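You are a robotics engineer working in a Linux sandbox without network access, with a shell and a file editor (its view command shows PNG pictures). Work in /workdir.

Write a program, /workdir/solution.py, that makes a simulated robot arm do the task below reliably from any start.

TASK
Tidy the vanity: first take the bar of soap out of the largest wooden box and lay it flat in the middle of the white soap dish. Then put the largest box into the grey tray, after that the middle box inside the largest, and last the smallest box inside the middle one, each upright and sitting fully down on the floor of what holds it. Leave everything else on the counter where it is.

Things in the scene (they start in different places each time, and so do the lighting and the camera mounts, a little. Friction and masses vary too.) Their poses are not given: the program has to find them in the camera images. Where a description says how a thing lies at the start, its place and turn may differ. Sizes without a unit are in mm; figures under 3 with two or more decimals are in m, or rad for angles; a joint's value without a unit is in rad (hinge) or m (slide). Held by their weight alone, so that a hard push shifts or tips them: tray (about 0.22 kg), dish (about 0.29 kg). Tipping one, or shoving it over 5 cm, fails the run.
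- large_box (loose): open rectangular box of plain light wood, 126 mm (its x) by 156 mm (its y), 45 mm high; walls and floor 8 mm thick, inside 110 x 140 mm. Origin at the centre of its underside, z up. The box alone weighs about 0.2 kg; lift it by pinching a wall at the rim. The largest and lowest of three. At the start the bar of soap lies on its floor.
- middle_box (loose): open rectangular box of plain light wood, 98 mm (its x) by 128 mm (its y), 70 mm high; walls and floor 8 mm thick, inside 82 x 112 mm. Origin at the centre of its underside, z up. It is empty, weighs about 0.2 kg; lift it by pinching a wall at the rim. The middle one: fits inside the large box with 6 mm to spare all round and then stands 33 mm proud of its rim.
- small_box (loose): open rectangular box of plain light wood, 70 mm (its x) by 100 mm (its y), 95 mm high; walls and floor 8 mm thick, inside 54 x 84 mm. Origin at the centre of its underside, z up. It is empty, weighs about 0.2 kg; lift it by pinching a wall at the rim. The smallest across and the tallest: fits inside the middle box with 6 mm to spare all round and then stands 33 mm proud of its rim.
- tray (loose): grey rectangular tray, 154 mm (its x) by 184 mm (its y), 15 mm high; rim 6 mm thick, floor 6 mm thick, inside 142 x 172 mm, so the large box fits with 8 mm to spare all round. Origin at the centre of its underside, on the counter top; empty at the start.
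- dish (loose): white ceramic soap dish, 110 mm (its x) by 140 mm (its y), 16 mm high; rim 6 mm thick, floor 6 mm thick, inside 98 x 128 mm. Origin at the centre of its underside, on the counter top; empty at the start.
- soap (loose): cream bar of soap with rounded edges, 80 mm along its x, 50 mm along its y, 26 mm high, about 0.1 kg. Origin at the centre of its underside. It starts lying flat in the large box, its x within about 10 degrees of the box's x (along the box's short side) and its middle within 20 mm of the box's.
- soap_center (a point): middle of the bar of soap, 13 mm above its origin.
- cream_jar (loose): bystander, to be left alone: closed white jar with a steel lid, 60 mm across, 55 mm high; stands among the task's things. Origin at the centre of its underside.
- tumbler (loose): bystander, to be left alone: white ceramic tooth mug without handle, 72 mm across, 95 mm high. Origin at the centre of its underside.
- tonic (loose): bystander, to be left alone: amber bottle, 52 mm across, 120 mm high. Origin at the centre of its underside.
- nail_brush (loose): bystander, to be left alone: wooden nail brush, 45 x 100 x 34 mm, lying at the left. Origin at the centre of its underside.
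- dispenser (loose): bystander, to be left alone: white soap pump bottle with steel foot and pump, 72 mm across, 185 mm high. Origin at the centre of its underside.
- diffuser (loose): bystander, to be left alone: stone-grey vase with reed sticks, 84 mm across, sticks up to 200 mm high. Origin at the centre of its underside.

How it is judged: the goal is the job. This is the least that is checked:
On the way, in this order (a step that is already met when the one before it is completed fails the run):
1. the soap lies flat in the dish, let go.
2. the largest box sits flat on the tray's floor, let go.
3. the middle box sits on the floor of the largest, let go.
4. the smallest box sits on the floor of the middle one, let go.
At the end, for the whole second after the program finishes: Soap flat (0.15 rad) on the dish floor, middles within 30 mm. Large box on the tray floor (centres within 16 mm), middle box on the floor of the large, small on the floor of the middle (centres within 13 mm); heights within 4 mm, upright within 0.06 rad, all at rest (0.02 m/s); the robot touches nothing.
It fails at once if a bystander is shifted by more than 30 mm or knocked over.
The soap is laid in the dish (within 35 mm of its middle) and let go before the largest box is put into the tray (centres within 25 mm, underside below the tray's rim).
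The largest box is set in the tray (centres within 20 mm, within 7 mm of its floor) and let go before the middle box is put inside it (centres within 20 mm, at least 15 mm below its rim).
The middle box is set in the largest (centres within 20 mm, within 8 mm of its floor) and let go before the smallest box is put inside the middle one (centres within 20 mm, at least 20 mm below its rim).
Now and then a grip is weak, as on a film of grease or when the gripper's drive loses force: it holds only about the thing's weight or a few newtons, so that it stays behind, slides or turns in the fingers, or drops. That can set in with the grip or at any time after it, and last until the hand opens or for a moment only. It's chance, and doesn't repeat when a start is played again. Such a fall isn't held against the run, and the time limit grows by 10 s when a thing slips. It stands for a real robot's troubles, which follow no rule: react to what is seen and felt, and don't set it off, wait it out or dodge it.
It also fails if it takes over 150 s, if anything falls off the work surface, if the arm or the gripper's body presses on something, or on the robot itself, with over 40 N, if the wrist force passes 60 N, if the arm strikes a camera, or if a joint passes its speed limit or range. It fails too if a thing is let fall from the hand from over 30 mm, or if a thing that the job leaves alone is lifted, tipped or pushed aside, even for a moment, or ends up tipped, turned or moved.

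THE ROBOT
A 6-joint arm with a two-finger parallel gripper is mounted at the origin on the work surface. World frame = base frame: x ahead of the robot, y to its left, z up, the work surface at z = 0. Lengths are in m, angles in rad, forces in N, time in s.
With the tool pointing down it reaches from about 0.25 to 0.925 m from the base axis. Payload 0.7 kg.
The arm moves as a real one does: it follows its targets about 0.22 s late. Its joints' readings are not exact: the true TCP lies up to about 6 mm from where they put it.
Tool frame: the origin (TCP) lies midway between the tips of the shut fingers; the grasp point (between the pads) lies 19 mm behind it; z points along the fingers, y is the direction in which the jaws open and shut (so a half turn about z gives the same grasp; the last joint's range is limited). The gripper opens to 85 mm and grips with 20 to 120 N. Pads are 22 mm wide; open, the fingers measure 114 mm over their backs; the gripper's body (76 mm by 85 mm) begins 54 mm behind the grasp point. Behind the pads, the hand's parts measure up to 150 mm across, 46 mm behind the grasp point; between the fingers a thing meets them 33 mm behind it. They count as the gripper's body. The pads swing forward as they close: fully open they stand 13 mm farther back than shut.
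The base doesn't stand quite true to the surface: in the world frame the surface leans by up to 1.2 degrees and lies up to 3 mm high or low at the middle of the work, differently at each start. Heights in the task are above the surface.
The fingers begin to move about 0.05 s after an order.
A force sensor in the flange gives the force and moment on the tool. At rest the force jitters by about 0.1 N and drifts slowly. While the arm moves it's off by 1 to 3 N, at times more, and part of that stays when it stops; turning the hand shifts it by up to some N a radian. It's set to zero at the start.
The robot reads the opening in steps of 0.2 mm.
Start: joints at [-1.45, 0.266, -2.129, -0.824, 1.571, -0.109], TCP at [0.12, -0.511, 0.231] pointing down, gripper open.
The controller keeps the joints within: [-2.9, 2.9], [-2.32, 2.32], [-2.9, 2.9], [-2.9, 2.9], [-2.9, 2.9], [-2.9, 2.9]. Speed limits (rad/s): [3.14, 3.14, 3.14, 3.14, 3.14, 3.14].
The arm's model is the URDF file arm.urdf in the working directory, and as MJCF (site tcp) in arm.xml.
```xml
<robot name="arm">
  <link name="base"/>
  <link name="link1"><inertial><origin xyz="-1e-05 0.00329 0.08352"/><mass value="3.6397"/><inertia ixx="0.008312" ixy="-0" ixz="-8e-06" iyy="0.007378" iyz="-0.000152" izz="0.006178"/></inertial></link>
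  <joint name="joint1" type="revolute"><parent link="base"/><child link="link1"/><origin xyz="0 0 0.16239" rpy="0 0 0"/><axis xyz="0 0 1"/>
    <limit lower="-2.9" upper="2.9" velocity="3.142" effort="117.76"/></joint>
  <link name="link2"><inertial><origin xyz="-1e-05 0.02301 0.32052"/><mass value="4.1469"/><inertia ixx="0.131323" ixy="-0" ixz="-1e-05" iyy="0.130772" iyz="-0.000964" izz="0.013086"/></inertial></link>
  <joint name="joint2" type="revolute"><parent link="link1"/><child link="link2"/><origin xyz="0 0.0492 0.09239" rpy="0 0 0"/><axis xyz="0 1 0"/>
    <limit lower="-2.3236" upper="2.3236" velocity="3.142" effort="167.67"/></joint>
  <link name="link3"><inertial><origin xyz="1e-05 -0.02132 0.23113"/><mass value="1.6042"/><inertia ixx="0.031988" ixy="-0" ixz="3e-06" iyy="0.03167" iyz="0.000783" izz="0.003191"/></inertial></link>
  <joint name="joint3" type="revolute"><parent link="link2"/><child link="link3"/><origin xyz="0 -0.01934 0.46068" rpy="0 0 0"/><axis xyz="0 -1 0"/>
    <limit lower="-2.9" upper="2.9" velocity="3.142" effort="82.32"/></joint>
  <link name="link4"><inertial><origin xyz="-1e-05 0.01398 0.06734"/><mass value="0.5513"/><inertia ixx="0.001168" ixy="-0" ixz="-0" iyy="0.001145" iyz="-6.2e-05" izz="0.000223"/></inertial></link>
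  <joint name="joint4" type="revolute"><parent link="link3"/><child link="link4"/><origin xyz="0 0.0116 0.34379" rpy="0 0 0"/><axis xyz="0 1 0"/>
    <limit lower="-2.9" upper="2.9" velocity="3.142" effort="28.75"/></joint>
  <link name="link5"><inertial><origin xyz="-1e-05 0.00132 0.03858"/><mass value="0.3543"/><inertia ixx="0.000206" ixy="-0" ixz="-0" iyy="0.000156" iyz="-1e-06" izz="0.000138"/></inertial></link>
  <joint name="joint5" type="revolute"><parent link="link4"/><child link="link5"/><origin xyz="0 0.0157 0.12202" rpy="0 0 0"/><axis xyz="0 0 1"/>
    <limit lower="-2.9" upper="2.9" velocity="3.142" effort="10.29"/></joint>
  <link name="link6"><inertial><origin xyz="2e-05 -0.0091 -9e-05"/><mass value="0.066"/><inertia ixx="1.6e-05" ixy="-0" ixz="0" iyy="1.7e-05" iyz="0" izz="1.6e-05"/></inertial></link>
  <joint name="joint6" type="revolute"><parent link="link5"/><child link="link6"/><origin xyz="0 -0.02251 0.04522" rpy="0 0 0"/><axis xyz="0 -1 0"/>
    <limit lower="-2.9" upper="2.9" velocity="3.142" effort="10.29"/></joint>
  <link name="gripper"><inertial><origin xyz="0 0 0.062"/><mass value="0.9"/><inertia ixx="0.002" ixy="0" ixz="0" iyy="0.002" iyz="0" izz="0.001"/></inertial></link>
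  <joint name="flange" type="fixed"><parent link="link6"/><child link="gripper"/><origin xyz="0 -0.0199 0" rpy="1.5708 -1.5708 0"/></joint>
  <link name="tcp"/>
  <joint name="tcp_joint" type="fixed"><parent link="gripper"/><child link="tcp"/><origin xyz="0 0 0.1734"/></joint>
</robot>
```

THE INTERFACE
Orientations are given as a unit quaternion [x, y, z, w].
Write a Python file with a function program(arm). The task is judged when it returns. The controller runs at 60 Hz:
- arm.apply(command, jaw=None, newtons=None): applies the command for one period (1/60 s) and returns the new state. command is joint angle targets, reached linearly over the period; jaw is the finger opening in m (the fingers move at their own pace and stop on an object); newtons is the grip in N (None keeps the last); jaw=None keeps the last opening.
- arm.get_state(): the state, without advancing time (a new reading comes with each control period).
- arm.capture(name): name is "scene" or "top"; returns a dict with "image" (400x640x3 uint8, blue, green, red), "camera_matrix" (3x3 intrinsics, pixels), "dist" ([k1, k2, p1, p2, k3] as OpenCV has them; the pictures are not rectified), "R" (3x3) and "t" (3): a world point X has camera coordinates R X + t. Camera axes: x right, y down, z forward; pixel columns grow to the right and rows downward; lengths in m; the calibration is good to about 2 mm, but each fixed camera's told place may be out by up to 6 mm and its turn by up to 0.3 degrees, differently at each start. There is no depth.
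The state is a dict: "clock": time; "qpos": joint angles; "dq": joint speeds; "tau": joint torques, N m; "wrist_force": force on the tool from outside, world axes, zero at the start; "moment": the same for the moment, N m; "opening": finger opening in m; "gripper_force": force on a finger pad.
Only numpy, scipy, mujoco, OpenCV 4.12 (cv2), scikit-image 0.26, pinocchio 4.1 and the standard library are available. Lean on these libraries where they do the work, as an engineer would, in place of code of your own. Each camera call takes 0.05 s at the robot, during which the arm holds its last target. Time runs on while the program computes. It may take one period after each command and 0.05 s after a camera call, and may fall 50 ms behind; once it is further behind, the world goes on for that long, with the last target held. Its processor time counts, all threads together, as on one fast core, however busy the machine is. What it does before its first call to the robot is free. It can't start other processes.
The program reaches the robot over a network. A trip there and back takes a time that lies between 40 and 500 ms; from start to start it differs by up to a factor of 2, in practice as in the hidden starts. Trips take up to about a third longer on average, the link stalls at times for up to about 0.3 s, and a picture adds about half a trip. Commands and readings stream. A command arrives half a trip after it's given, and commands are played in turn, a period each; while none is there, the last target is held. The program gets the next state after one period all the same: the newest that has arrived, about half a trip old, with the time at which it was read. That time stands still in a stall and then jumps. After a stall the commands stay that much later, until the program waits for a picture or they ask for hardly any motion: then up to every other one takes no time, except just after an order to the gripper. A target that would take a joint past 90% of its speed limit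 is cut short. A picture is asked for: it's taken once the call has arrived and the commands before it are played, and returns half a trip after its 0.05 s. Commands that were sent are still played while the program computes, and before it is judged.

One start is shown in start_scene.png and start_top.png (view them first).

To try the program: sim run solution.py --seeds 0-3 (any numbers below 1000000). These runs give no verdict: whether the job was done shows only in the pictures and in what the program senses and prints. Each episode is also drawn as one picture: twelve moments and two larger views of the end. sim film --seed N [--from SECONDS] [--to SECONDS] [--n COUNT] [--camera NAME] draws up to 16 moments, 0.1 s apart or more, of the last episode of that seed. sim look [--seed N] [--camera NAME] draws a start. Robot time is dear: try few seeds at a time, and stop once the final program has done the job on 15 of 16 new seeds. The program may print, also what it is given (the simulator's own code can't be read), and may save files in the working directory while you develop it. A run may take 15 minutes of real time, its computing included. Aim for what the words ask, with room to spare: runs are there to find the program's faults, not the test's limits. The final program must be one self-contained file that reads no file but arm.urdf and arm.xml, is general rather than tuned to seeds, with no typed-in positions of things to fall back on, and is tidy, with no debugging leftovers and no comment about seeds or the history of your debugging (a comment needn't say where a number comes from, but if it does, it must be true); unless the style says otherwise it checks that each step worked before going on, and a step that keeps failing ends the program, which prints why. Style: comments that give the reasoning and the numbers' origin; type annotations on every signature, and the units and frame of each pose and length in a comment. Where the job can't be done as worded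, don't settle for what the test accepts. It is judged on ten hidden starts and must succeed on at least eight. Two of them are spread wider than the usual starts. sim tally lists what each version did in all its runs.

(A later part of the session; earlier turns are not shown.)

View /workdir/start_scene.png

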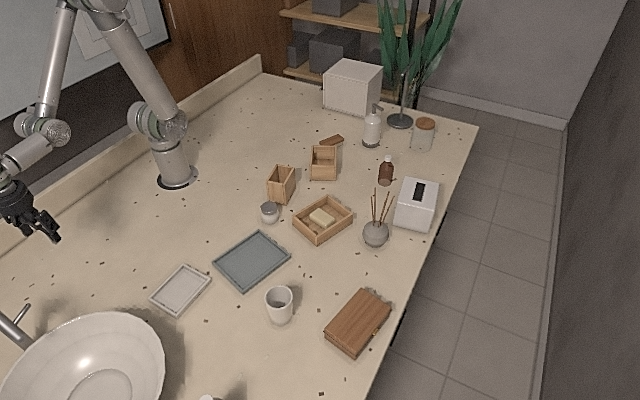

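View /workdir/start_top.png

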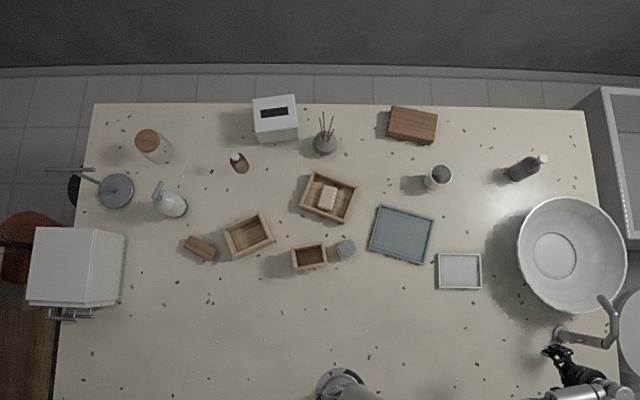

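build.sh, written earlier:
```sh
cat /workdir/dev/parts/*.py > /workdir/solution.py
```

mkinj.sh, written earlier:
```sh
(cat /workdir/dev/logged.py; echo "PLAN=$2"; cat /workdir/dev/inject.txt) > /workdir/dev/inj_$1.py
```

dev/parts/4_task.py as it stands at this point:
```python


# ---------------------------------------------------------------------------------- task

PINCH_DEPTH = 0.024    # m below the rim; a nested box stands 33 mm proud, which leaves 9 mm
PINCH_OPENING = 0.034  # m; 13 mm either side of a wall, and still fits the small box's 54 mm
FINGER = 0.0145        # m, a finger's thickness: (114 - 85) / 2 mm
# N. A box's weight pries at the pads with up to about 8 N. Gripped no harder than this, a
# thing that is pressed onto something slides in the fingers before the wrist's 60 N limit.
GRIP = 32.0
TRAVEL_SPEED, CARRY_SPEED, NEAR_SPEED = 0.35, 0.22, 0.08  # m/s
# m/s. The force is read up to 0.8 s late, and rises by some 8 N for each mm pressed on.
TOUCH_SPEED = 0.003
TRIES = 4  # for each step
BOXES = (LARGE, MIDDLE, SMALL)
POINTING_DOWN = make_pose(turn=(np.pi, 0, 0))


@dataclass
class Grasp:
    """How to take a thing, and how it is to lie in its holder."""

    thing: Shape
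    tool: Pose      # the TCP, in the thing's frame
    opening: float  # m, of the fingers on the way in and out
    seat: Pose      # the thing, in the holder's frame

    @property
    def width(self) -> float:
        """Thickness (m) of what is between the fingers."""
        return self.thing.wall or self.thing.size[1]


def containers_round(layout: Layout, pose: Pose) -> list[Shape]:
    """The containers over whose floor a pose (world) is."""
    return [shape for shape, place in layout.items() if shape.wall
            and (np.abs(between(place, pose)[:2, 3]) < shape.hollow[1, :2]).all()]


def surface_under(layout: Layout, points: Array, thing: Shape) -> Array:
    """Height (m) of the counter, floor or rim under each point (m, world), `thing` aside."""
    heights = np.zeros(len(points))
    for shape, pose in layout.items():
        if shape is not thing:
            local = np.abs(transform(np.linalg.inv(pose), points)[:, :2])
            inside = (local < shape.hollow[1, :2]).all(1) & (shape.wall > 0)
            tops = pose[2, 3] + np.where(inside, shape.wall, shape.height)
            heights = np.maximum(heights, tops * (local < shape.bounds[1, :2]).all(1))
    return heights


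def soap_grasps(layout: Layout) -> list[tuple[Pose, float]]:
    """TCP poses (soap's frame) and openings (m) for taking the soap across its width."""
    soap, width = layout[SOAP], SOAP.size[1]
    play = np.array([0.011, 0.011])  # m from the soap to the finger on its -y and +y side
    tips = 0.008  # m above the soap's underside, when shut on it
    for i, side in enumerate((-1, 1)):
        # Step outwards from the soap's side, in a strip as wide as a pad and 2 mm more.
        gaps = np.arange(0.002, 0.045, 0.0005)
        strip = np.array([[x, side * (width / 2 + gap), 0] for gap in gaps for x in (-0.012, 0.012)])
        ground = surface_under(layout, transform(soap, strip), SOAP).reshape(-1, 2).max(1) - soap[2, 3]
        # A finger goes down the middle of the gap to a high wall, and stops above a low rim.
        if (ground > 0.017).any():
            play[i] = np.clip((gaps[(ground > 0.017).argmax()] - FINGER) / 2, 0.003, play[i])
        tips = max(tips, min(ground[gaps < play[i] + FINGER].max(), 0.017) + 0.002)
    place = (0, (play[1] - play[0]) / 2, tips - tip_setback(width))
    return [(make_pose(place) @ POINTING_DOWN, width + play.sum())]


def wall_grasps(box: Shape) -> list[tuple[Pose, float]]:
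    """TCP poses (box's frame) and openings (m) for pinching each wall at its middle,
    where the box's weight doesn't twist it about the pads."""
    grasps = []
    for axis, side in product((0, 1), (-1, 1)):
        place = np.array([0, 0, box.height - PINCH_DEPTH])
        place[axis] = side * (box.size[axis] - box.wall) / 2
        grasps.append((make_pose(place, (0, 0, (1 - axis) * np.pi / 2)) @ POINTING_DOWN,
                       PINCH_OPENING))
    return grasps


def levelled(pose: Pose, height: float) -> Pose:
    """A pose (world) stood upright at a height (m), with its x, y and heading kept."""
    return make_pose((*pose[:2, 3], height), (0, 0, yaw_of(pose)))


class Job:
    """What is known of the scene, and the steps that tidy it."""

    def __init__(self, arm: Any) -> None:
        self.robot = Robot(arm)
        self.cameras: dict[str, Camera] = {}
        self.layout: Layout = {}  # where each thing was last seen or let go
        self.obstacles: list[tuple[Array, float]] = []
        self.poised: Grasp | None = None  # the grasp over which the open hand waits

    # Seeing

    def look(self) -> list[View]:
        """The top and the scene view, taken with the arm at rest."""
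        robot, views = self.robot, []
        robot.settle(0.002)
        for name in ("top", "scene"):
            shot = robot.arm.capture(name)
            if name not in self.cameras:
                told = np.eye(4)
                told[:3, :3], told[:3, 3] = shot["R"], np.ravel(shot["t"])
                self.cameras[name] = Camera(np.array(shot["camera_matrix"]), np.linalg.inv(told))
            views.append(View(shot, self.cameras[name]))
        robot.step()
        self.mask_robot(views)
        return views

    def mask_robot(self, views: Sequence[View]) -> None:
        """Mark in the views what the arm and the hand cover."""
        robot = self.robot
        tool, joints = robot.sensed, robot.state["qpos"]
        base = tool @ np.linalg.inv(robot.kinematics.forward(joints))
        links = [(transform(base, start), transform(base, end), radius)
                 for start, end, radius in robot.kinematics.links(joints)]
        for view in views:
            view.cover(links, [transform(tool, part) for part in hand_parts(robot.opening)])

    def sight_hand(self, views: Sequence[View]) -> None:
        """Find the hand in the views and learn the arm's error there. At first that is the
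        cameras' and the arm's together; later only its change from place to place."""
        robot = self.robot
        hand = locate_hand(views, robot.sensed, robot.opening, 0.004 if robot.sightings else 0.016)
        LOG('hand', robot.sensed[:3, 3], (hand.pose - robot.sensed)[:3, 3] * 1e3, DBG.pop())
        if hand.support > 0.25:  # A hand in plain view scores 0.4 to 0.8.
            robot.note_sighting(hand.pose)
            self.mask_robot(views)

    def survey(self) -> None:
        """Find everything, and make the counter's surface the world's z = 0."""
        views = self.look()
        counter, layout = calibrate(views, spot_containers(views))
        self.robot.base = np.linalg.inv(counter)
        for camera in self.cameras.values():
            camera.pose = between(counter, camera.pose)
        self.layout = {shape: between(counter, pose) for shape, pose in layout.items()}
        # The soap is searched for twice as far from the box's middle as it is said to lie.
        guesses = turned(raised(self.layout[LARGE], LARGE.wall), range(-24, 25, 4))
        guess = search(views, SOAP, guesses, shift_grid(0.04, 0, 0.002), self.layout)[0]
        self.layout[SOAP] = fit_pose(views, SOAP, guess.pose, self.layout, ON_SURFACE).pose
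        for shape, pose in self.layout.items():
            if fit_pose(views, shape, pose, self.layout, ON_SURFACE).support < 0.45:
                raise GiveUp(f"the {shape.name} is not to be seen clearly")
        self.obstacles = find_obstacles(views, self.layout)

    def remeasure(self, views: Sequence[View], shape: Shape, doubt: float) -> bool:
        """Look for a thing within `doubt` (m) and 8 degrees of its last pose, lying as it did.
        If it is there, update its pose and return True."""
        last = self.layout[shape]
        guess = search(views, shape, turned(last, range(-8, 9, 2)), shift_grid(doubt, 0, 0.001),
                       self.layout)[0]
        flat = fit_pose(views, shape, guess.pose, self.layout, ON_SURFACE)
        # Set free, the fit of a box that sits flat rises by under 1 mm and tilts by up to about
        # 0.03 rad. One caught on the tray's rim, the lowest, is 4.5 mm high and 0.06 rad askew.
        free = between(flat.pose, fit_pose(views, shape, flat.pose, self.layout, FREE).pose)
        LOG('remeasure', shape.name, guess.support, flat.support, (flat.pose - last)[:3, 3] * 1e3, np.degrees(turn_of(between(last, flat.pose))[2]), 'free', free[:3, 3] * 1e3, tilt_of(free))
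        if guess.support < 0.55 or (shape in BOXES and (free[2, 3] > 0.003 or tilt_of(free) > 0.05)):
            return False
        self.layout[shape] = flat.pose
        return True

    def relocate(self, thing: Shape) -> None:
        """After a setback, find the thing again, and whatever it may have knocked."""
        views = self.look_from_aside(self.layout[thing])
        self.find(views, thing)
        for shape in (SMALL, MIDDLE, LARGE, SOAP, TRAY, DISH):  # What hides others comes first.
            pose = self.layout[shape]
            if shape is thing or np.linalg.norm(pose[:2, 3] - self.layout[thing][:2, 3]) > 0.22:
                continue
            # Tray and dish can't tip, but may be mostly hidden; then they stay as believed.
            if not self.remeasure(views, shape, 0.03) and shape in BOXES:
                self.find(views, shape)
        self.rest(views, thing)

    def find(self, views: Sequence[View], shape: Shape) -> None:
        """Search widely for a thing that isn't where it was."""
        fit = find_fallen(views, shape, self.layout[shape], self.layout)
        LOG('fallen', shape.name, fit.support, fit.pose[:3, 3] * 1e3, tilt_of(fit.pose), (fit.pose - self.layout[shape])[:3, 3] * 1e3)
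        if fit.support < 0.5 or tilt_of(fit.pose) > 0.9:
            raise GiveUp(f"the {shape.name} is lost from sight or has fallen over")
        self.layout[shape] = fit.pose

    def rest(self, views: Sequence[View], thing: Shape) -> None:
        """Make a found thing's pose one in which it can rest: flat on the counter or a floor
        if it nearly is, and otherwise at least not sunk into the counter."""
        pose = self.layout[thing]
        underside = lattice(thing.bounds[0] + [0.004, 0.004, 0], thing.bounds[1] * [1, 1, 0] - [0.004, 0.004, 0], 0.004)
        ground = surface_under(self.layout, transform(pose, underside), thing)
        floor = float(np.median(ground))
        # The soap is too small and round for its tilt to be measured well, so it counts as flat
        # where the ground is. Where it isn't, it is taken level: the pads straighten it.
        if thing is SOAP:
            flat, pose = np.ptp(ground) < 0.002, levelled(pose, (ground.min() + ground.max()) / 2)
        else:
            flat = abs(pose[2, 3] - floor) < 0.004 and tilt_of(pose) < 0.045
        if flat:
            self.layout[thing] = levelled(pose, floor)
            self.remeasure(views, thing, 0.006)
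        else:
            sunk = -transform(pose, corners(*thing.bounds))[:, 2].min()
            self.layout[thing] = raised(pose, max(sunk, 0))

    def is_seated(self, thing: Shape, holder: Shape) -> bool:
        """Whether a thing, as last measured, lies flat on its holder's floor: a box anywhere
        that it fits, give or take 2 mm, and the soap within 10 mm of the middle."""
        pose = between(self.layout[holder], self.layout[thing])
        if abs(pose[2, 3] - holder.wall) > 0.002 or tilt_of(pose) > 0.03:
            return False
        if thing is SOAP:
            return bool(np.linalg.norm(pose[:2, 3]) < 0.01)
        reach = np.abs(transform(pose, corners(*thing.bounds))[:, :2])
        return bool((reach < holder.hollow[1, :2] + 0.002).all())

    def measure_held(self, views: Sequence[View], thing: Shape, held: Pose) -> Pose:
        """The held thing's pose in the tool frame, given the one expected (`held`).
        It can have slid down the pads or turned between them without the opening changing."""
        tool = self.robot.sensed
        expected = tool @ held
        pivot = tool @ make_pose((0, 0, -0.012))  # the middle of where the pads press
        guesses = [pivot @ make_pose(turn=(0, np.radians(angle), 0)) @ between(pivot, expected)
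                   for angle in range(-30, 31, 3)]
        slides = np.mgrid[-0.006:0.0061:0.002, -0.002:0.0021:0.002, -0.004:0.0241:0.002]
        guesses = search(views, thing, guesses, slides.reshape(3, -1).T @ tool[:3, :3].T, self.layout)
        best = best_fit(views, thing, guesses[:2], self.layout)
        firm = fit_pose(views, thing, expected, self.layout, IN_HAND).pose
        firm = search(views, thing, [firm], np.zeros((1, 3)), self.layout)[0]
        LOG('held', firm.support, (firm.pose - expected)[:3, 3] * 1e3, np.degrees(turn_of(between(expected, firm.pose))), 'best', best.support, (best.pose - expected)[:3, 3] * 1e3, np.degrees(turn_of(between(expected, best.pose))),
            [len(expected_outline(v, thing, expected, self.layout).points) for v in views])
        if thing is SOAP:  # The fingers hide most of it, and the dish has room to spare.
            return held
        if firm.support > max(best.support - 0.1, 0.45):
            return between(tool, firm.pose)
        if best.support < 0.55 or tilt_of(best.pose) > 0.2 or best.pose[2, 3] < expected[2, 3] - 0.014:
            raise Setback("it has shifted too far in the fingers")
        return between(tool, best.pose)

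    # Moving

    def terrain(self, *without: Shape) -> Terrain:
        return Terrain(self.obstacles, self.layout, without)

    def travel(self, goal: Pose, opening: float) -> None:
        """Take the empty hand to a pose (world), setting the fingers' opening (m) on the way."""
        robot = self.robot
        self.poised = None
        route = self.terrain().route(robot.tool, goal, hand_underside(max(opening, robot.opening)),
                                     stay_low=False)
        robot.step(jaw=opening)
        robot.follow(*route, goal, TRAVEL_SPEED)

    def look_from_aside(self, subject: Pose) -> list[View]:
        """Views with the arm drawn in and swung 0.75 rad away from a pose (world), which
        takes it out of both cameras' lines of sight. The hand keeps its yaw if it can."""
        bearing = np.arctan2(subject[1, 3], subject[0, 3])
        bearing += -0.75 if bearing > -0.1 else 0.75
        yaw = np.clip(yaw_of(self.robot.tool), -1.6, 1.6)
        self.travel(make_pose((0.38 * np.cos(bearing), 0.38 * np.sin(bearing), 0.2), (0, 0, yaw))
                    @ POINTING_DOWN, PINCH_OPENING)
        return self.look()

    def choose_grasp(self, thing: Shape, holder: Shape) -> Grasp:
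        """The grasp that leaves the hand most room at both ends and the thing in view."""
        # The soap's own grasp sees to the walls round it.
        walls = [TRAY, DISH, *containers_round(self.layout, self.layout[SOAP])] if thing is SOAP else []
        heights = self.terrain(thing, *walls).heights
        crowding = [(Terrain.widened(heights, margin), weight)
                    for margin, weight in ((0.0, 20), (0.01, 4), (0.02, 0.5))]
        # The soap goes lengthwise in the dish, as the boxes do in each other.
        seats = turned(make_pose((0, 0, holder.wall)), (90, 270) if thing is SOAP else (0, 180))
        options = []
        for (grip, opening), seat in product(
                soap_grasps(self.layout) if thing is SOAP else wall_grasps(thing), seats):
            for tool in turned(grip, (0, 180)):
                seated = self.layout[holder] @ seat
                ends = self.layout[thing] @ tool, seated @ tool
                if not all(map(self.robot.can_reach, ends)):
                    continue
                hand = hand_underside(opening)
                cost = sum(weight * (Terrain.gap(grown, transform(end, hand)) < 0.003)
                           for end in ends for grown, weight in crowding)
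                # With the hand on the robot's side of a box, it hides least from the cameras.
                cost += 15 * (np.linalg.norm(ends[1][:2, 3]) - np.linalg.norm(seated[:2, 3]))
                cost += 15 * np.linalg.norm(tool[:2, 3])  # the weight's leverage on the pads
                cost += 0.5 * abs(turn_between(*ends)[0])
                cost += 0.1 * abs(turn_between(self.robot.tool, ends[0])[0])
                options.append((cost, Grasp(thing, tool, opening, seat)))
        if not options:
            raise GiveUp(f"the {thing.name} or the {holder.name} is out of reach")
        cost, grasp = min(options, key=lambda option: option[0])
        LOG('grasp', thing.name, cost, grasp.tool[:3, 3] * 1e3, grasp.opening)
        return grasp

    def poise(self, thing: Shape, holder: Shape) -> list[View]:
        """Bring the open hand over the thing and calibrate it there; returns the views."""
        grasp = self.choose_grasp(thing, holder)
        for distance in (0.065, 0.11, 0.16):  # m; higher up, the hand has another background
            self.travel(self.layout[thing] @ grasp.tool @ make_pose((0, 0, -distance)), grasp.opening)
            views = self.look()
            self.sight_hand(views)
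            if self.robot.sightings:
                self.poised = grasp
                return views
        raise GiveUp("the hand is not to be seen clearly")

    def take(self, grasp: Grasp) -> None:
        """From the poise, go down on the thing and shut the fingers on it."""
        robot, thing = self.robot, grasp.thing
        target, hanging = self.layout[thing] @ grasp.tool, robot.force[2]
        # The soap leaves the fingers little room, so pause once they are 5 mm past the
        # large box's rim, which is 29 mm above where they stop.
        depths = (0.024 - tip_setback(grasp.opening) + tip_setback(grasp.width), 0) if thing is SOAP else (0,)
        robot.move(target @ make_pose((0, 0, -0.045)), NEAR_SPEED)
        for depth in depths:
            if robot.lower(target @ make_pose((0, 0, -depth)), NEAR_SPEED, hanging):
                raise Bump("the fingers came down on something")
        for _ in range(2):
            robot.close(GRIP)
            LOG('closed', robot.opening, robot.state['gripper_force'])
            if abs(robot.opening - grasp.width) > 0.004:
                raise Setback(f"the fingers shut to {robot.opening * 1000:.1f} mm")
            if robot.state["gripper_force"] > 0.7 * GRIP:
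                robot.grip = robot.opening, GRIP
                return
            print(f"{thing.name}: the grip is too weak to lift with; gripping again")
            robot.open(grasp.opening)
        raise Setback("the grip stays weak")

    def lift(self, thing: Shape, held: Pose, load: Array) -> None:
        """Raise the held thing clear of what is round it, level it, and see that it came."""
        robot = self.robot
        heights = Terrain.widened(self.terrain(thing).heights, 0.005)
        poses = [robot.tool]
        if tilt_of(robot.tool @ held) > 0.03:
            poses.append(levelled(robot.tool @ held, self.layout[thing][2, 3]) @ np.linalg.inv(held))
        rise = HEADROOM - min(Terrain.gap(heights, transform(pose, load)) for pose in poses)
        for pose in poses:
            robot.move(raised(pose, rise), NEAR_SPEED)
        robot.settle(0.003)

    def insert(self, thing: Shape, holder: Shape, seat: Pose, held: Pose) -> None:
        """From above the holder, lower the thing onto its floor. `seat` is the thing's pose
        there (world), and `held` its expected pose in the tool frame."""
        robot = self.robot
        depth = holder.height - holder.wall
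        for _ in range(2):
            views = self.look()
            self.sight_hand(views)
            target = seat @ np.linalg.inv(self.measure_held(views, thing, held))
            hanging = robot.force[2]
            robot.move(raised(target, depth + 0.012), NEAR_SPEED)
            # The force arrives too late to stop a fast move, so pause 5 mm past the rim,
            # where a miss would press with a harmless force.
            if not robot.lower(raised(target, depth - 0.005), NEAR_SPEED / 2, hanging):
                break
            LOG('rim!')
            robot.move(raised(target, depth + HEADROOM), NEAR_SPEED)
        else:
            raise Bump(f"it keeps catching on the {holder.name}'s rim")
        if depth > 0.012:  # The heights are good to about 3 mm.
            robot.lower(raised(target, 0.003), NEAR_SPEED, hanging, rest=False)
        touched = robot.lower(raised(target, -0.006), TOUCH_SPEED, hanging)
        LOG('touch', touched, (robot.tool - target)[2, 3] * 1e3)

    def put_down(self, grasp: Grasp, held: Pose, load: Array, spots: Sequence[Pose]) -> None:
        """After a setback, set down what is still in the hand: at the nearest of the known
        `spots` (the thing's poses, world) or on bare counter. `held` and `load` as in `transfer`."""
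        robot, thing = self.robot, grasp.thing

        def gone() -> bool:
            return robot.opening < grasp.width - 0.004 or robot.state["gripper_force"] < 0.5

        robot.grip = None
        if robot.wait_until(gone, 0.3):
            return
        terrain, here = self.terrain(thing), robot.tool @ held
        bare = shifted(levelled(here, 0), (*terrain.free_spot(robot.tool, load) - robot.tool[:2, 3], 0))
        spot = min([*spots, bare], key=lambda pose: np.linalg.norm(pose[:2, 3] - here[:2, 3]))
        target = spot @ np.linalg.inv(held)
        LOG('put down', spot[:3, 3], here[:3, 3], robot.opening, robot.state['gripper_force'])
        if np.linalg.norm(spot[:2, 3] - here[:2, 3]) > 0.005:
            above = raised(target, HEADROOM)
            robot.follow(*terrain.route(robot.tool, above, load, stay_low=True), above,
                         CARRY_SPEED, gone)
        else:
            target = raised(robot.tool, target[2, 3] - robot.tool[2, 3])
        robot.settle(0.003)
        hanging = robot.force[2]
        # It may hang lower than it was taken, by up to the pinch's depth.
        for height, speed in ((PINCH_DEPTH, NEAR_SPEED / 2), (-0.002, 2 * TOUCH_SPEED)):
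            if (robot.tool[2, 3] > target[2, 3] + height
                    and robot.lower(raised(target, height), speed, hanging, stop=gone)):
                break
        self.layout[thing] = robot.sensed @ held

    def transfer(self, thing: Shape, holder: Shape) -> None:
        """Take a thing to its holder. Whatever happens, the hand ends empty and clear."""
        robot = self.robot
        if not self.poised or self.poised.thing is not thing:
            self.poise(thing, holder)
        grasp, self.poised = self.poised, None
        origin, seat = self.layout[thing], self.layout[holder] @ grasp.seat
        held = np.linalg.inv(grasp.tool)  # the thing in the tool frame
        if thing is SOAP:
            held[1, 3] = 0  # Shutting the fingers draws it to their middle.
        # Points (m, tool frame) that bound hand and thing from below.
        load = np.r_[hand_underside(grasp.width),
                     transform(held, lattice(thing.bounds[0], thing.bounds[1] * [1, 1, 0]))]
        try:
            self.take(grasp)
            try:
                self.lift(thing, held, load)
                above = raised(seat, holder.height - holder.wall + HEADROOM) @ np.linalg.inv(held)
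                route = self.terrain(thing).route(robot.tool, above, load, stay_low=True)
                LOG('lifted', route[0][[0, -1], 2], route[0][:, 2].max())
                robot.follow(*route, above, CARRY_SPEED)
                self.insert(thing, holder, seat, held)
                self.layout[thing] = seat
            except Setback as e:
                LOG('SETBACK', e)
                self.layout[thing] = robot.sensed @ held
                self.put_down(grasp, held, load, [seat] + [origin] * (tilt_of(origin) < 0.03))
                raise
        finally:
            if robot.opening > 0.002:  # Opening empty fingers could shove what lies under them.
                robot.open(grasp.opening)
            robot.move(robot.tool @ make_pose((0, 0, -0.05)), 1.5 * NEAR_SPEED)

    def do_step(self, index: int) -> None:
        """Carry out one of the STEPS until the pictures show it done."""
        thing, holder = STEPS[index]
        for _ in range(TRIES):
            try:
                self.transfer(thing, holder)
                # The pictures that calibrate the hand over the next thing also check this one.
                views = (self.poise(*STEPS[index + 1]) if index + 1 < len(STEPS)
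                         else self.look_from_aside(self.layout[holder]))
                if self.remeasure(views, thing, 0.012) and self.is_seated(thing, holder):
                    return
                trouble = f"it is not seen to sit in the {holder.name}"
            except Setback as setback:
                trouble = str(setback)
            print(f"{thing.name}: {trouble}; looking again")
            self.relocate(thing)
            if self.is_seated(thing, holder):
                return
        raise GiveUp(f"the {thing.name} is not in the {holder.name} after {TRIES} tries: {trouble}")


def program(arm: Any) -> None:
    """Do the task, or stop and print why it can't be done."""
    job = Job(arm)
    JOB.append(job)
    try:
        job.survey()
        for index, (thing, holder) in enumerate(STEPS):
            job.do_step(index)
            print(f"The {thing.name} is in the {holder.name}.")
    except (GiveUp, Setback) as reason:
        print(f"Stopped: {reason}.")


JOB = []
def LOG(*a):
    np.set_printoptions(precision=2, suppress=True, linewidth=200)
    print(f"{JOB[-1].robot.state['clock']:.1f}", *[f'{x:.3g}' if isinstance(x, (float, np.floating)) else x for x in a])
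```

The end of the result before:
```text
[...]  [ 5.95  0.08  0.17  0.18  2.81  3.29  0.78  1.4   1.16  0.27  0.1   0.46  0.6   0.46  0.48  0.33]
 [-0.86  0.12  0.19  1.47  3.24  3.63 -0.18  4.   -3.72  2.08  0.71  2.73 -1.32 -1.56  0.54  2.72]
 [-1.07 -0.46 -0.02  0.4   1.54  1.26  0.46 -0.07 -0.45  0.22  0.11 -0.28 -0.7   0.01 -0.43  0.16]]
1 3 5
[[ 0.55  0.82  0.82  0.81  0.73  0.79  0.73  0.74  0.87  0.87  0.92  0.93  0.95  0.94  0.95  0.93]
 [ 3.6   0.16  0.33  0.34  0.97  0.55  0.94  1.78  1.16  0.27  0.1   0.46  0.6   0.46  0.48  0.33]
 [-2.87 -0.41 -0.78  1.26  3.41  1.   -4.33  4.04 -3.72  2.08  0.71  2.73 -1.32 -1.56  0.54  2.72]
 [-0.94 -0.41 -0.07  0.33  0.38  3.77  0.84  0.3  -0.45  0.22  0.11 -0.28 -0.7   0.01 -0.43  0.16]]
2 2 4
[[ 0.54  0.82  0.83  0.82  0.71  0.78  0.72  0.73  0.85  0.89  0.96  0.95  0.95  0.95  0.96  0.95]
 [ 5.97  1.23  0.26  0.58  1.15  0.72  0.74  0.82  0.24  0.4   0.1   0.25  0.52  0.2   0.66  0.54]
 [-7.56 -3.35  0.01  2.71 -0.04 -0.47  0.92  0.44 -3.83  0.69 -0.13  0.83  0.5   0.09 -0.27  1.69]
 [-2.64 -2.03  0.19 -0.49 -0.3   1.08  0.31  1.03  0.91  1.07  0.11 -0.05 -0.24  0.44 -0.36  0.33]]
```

```bash
cd /workdir; sed -i 's/if fit.support < 0.5 or tilt_of/if fit.support < 0.4 or tilt_of/' dev/parts/4_task.py; sh dev/build.sh
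sh dev/mkinj.sh a "{'soap':(0.19,0.06,8),'large box':(0.06,0.014,12)}"
sh dev/mkinj.sh b "{'soap':(0.055,0.06,8),'middle box':(0.035,0.013,12)}"
sh dev/mkinj.sh c "{'small box':(0.03,0.013,12),'large box':(0.2,0.011,12)}"
sim run dev/inj_a.py --seeds 8; sim run dev/inj_b.py --seeds 9; sim run dev/inj_c.py --seeds 10
```

```text
seed 8: ran (136.46 s, 3.87 s of it while the program computed)
  peaks (forces smoothed over 0.04 s; joint_speed as a share of its limit): {'wrist_N': 18.67, 'joint_speed': 0.37}
  printed:
    1.3 grasp soap 0.74 [ 0.   -0.62  4.89] 0.0708
    8.7 hand [0.35 0.31 0.08] [ 2.5  -2.25 -2.  ] [0.42 0.6 ]
    13.1 closed 0.0493 33.9
    15.0 lifted [0.08 0.05] 0.0779
    INJECT soap [ 0.49 -0.07  0.03]
    18.1 SETBACK the grip gave way (49.9 mm, 11 N)
    soap: the grip gave way (49.9 mm, 11 N); looking again
    24.0 fallen soap 0.569 [477.37 -46.42  -3.13] 0.211 [ 10.74  -7.14 -30.28]
    24.0 remeasure middle box 0.839 0.853 [ 0.07 -0.05  0.04] -0.0264 free [ 0.03 -1.17  0.36] 0.011
    24.0 remeasure dish 0.883 1 [ 0.01  0.15 -0.24] -0.0297 free [-0.18  0.11 -0.95] 0.00192
    24.0 remeasure soap 0.447 0.571 [ 5.82 -4.25 -0.04] -3.87 free [-0.1   4.6  -4.47] 0.093
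    24.0 grasp soap 0.2 [0.   0.   4.89] 0.072
    29.2 hand [ 0.48 -0.05  0.07] [-0.25 -0.25  1.25] [0.67 0.65]
    33.6 closed 0.0496 33.5
    34.9 lifted [0.03 0.05] 0.0487
    38.9 hand [ 0.61 -0.21  0.05] [-0.75  0.   -0.5 ] [0.69 0.51]
    38.9 held 0.539 [-0.46 -2.73 -0.7 ] [ 0.01 -0.1  -0.04] best 0.69 [-2.25 -3.15  1.2 ] [-4.44 -8.64  2.98] [10, 12]
    43.6 touch True 1.47
    45.2 grasp large box 0.514 [-59.   0.  21.] 0.034
    50.1 hand [0.3  0.29 0.09] [ 1.  -1.  -0.5] [0.54 0.64]
    50.1 remeasure soap 0.825 0.789 [-1.13 -5.15  0.  ] 1.24 free [-0.31 -0.32  0.03] 0.0294
    The soap is in the dish.
    53.5 closed 0.00727 34.3
    54.9 lifted [0.05 0.06] 0.119
    INJECT large box [ 0.39 -0.36  0.06]
    59.5 SETBACK the grip gave way (7.9 mm, 11 N)
    large box: the grip gave way (7.9 mm, 11 N); looking again
    65.6 fallen large box 0.882 [ 455.66 -322.48   13.98] 0.00316 [-16.91  -3.78 -37.77]
    65.6 remeasure soap 0.855 0.789 [-0.27  0.65 -0.01] 0.587 free [-0.06 -0.82  1.12] 0.0513
    65.6 remeasure tray 0.87 0.699 [ 0.19 -0.05 -0.  ] 0.106 free [0.2  0.1  0.39] 0.00827
    65.6 remeasure dish 0.891 1 [-0.09  0.03 -0.22] -0.0323 free [-0.17  0.12 -0.89] 0.00122
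    65.6 grasp large box 0.333 [ 0. 74. 21.] 0.034
    70.6 hand [ 0.44 -0.25  0.1 ] [-0.25  1.25  0.  ] [0.6  0.66]
    73.8 closed 0.00743 34.9
    75.4 lifted [0.06 0.06] 0.0641
    78.6 hand [ 0.38 -0.31  0.06] [ 0.25  0.75 -1.  ] [0.5  0.54]
    78.6 held 0.776 [0.84 0.67 1.61] [ 0.15 -0.06 -0.49] best 0.758 [1.26 1.5  2.52] [ 1.07 -0.29 -0.95] [76, 93]
    83.6 touch True -0.238
    85.2 grasp middle box 0.374 [ 0. 60. 46.] 0.034
    89.7 hand [0.56 0.15 0.11] [ 0.5  -1.   -1.25] [0.61 0.62]
    89.7 remeasure large box 0.876 0.756 [ 0.46 -0.35 -0.07] -0.0568 free [ 0.39  0.   -0.22] 0.00876
    The large box is in the tray.
    93.1 closed 0.00727 34.9
    94.5 lifted [0.07 0.12] 0.125
    99.8 hand [ 0.39 -0.33  0.12] [0.5 0.  0. ] [0.58 0.53]
    99.8 held 0.706 [ 0.09  0.59 -0.49] [ 0.12 -0.2  -0.4 ] best 0.758 [2.45 1.48 2.01] [ 1.18 -0.98 -1.49] [33, 61]
    105.2 touch True -0.596
    106.8 grasp small box 0.33 [ 0. 46. 71.] 0.034
    111.8 hand [0.69 0.24 0.14] [ 0.5  -0.75 -0.5 ] [0.67 0.57]
    111.8 remeasure middle box 0.927 0.97 [ 0.79 -0.54  0.  ] -0.237 free [ 0.25 -0.21 -0.02] 0.00452
    The middle box is in the large box.
    115.2 closed 0.00727 35.4
    116.8 lifted [0.1  0.18] 0.183
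    123.1 hand [ 0.39 -0.34  0.18] [ 0.    0.   -1.25] [0.55 0.51]
    123.1 held 0.783 [-0.44  0.79 -0.6 ] [ 0.1  -0.22 -0.07] best 0.782 [ 5.33 -0.05  5.37] [ 0.75 -0.7  -1.03] [6, 46]
    129.1 touch True -0.875
    134.7 remeasure small box 0.93 0.978 [ 1.92 -0.52 -0.05] -0.504 free [ 0.2   0.04 -0.22] 0.00272
    The small box is in the middle box.
    log 3fd03
seed 8 drawn, picture: /workdir/pics/film_22_8.png
1 run
seed 9: ran (133.0 s, 4.47 s of it while the program computed)
  peaks (forces smoothed over 0.04 s; joint_speed as a share of its limit): {'wrist_N': 17.8, 'joint_speed': 0.6}
  printed:
    1.2 grasp soap 0.766 [0.   1.25 4.89] 0.0695
    8.7 hand [0.64 0.27 0.08] [ 2.5   0.25 -1.5 ] [0.48 0.62]
    12.9 closed 0.0495 34.5
    14.7 lifted [0.08 0.05] 0.0779
    INJECT soap [ 0.67 -0.04  0.05]
    17.2 SETBACK the grip gave way (52.9 mm, 0 N)
    soap: the grip gave way (52.9 mm, 0 N); looking again
    23.3 fallen soap 0.737 [662.77 -19.36  13.39] 0.0333 [  6.93  -7.58 -34.84]
    23.3 remeasure dish 0.827 0.968 [-0.08  0.07 -0.04] -0.0358 free [ 0.08 -0.01 -0.34] 0.00631
    23.3 grasp soap 0.0829 [0.   0.   4.89] 0.072
    28.6 hand [ 0.66 -0.02  0.08] [-1.25  1.   -1.5 ] [0.64 0.72]
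    32.7 closed 0.0495 36.1
    34.1 lifted [0.05 0.05] 0.0489
    37.1 hand [ 0.71 -0.08  0.05] [-0.25  0.25  0.5 ] [0.7  0.72]
    37.1 held 0.449 [-0.67  0.18  0.87] [ 0.01 -0.03 -0.19] best 0.624 [-1.81 -1.22  7.67] [-2.89 10.61 -0.87] [10, 10]
    43.4 touch False -6.01
    44.9 grasp large box 0.526 [-59.   0.  21.] 0.034
    48.9 hand [0.59 0.3  0.09] [0.25 0.25 0.  ] [0.62 0.68]
    48.9 remeasure soap 0.837 0.821 [-1.08 -3.78 -0.03] 1.43 free [ 2.12 -0.71 -0.52] 0.0901
    The soap is in the dish.
    52.1 closed 0.00727 34.9
    53.5 lifted [0.05 0.06] 0.104
    59.6 hand [ 0.35 -0.27  0.06] [0.5  3.5  1.25] [0.55 0.57]
    59.6 held 0.751 [-0.19  0.28 -0.02] [ 0.26 -0.06  0.17] best 0.754 [-0.23  0.63 -0.03] [ 0.6  -0.09  0.12] [71, 93]
    64.5 touch True -0.308
    66.0 grasp middle box 0.233 [-45.   0.  46.] 0.034
    70.4 hand [0.34 0.23 0.11] [ 0.25  0.25 -0.25] [0.58 0.74]
    70.4 remeasure large box 0.841 0.693 [ 0.64 -0.52 -0.  ] -0.475 free [-0.14  0.19 -0.07] 0.00304
    The large box is in the tray.
    73.7 closed 0.00727 34.6
    75.1 lifted [0.07 0.13] 0.125
    INJECT middle box [ 0.4  -0.26  0.13]
    79.5 SETBACK the grip gave way (8.7 mm, 0 N)
    middle box: the grip gave way (8.7 mm, 0 N); looking again
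    85.0 fallen middle box 0.761 [ 434.1  -250.12   36.13] 0.469 [-41.16   1.39 -42.49]
    85.0 remeasure large box 0.624 0.613 [ 2.13  0.26 -0.12] -0.166 free [-1.6   0.61 -1.41] 0.0284
    85.0 remeasure tray 0.597 0.694 [-0.22  0.08 -0.11] 0.185 free [-0.86 -0.01 -1.43] 0.0201
    85.0 grasp middle box 0.496 [ 0. 60. 46.] 0.034
    91.0 hand [ 0.37 -0.2   0.13] [0.   0.   0.25] [0.52 0.71]
    94.2 closed 0.00727 35.1
    97.1 lifted [0.15 0.12] 0.147
    100.2 hand [ 0.4  -0.2   0.12] [ 0.25 -1.25  1.  ] [0.45 0.64]
    100.2 held 0.768 [-1.21  1.13 -1.52] [-0.15 -0.21  0.24] best 0.763 [-1.24  0.8  -2.1 ] [-0.59 -0.4   0.47] [31, 62]
    105.4 touch True -0.617
    107.1 grasp small box 0.435 [-31.   0.  71.] 0.034
    111.1 hand [0.4  0.05 0.14] [0.25 0.   1.5 ] [0.54 0.76]
    111.1 remeasure middle box 0.869 0.933 [ 0.37 -0.29 -0.21] -0.626 free [ 0.45 -0.49 -0.94] 0.012
    The middle box is in the large box.
    114.4 closed 0.00727 34.4
    115.8 lifted [0.1  0.18] 0.183
    120.3 hand [ 0.38 -0.26  0.18] [-0.25  0.25 -1.25] [0.43 0.51]
    120.3 held 0.785 [-0.34 -0.18 -0.92] [-0.04 -0.05  0.04] best 0.786 [-0.06 -0.37 -1.16] [-0.21 -0.26  0.02] [21, 46]
    125.7 touch True 0.115
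    131.2 remeasure small box 0.838 0.915 [ 1.01 -0.44 -0.11] -0.568 free [ 0.09 -0.57 -0.6 ] 0.00769
    The small box is in the middle box.
    log 4e5b9
seed 9 drawn, picture: /workdir/pics/film_23_9.png
1 run
seed 10: ran (73.86 s, 5.04 s of it while the program computed)
  peaks (forces smoothed over 0.04 s; joint_speed as a share of its limit): {'wrist_N': 22.48, 'joint_speed': 0.3}
  printed:
    1.2 grasp soap 0.768 [ 0.   -1.    4.89] 0.07
    8.2 hand [0.53 0.17 0.08] [ 2.25 -1.   -2.  ] [0.5  0.39]
    12.2 closed 0.0493 34.7
    13.3 SETBACK the grip gave way (49.8 mm, 14 N)
    13.6 put down [0.53 0.17 0.01] [0.53 0.17 0.07] 0.0491 40.8
    soap: the grip gave way (49.8 mm, 14 N); looking again
    25.7 fallen soap 0.671 [526.11 103.55  -6.56] 0.0763 [ -7.22 -62.92 -20.88]
    25.7 remeasure middle box 0.838 0.888 [ 0.04  0.16 -0.01] -0.0872 free [ 0.29 -0.09 -0.01] 0.00439
    25.7 remeasure large box 0.809 0.798 [-0.12  0.23 -0.12] -0.137 free [-0.33  0.27 -0.49] 0.00435
    25.7 grasp soap 0.713 [0.   0.   4.89] 0.072
    30.7 hand [0.53 0.1  0.1 ] [-0.25  0.    0.25] [0.51 0.41]
    35.1 closed 0.00695 36.1
    soap: the fingers shut to 7.0 mm; looking again
    40.9 fallen soap 0.576 [555.13 115.82  18.79] 0.186 [29.01 12.27 -7.6 ]
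    40.9 remeasure middle box 0.834 0.871 [-0.09  0.08 -0.03] 0.067 free [ 0.29 -0.11 -0.12] 0.005
    40.9 remeasure large box 0.756 0.87 [ 4.32 22.26 -0.07] -0.634 free [-0.14  0.08 -0.28] 0.0022
    40.9 grasp soap 0.699 [0.   0.   4.89] 0.072
    45.9 hand [0.56 0.12 0.09] [0. 0. 0.] [0.53 0.39]
    50.3 closed 0.00727 32.1
    soap: the fingers shut to 7.3 mm; looking again
    56.1 fallen soap 0.65 [535.96 141.56 -12.54] 0.0409 [-19.17  25.74 -34.95]
    56.1 remeasure small box 0.843 0.777 [-0.09  0.02  0.02] 0.0039 free [ 1.27 -0.48 -0.21] 0.0141
    56.1 remeasure middle box 0.845 0.876 [ 0.07 -0.06  0.01] 0.0117 free [ 0.07 -0.17  0.06] 0.00221
    56.1 remeasure large box 0.757 0.845 [ 3.4  16.77  0.02] -0.777 free [-0.11 -0.24  0.03] 0.0047
    56.1 grasp soap 0.692 [0.   0.   4.89] 0.072
    61.4 hand [0.54 0.14 0.1 ] [ 0.25 -0.25  0.5 ] [0.47 0.37]
    65.7 closed 0.00695 36.5
    soap: the fingers shut to 7.0 mm; looking again
    71.3 fallen soap 0.494 [680.12  48.21  49.63] 0.0614 [144.16 -93.36  23.29]
    71.3 remeasure middle box 0.858 0.926 [ 0.01 -0.08  0.02] 0.0165 free [ 0.44 -0.44  0.3 ] 0.0087
    71.3 remeasure large box 0.772 0.854 [ 5.45 21.58  0.03] -0.858 free [-0.18 -0.35 -0.  ] 0.00696
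    71.3 remeasure dish 0.853 0.982 [ 0.01  0.05 -0.11] -0.0177 free [-0.04  0.09 -0.57] 0.00156
    Stopped: the soap is not in the dish after 4 tries: the fingers shut to 7.0 mm.
    log df280
seed 10 drawn, picture: /workdir/pics/film_24_10.png
1 run
```

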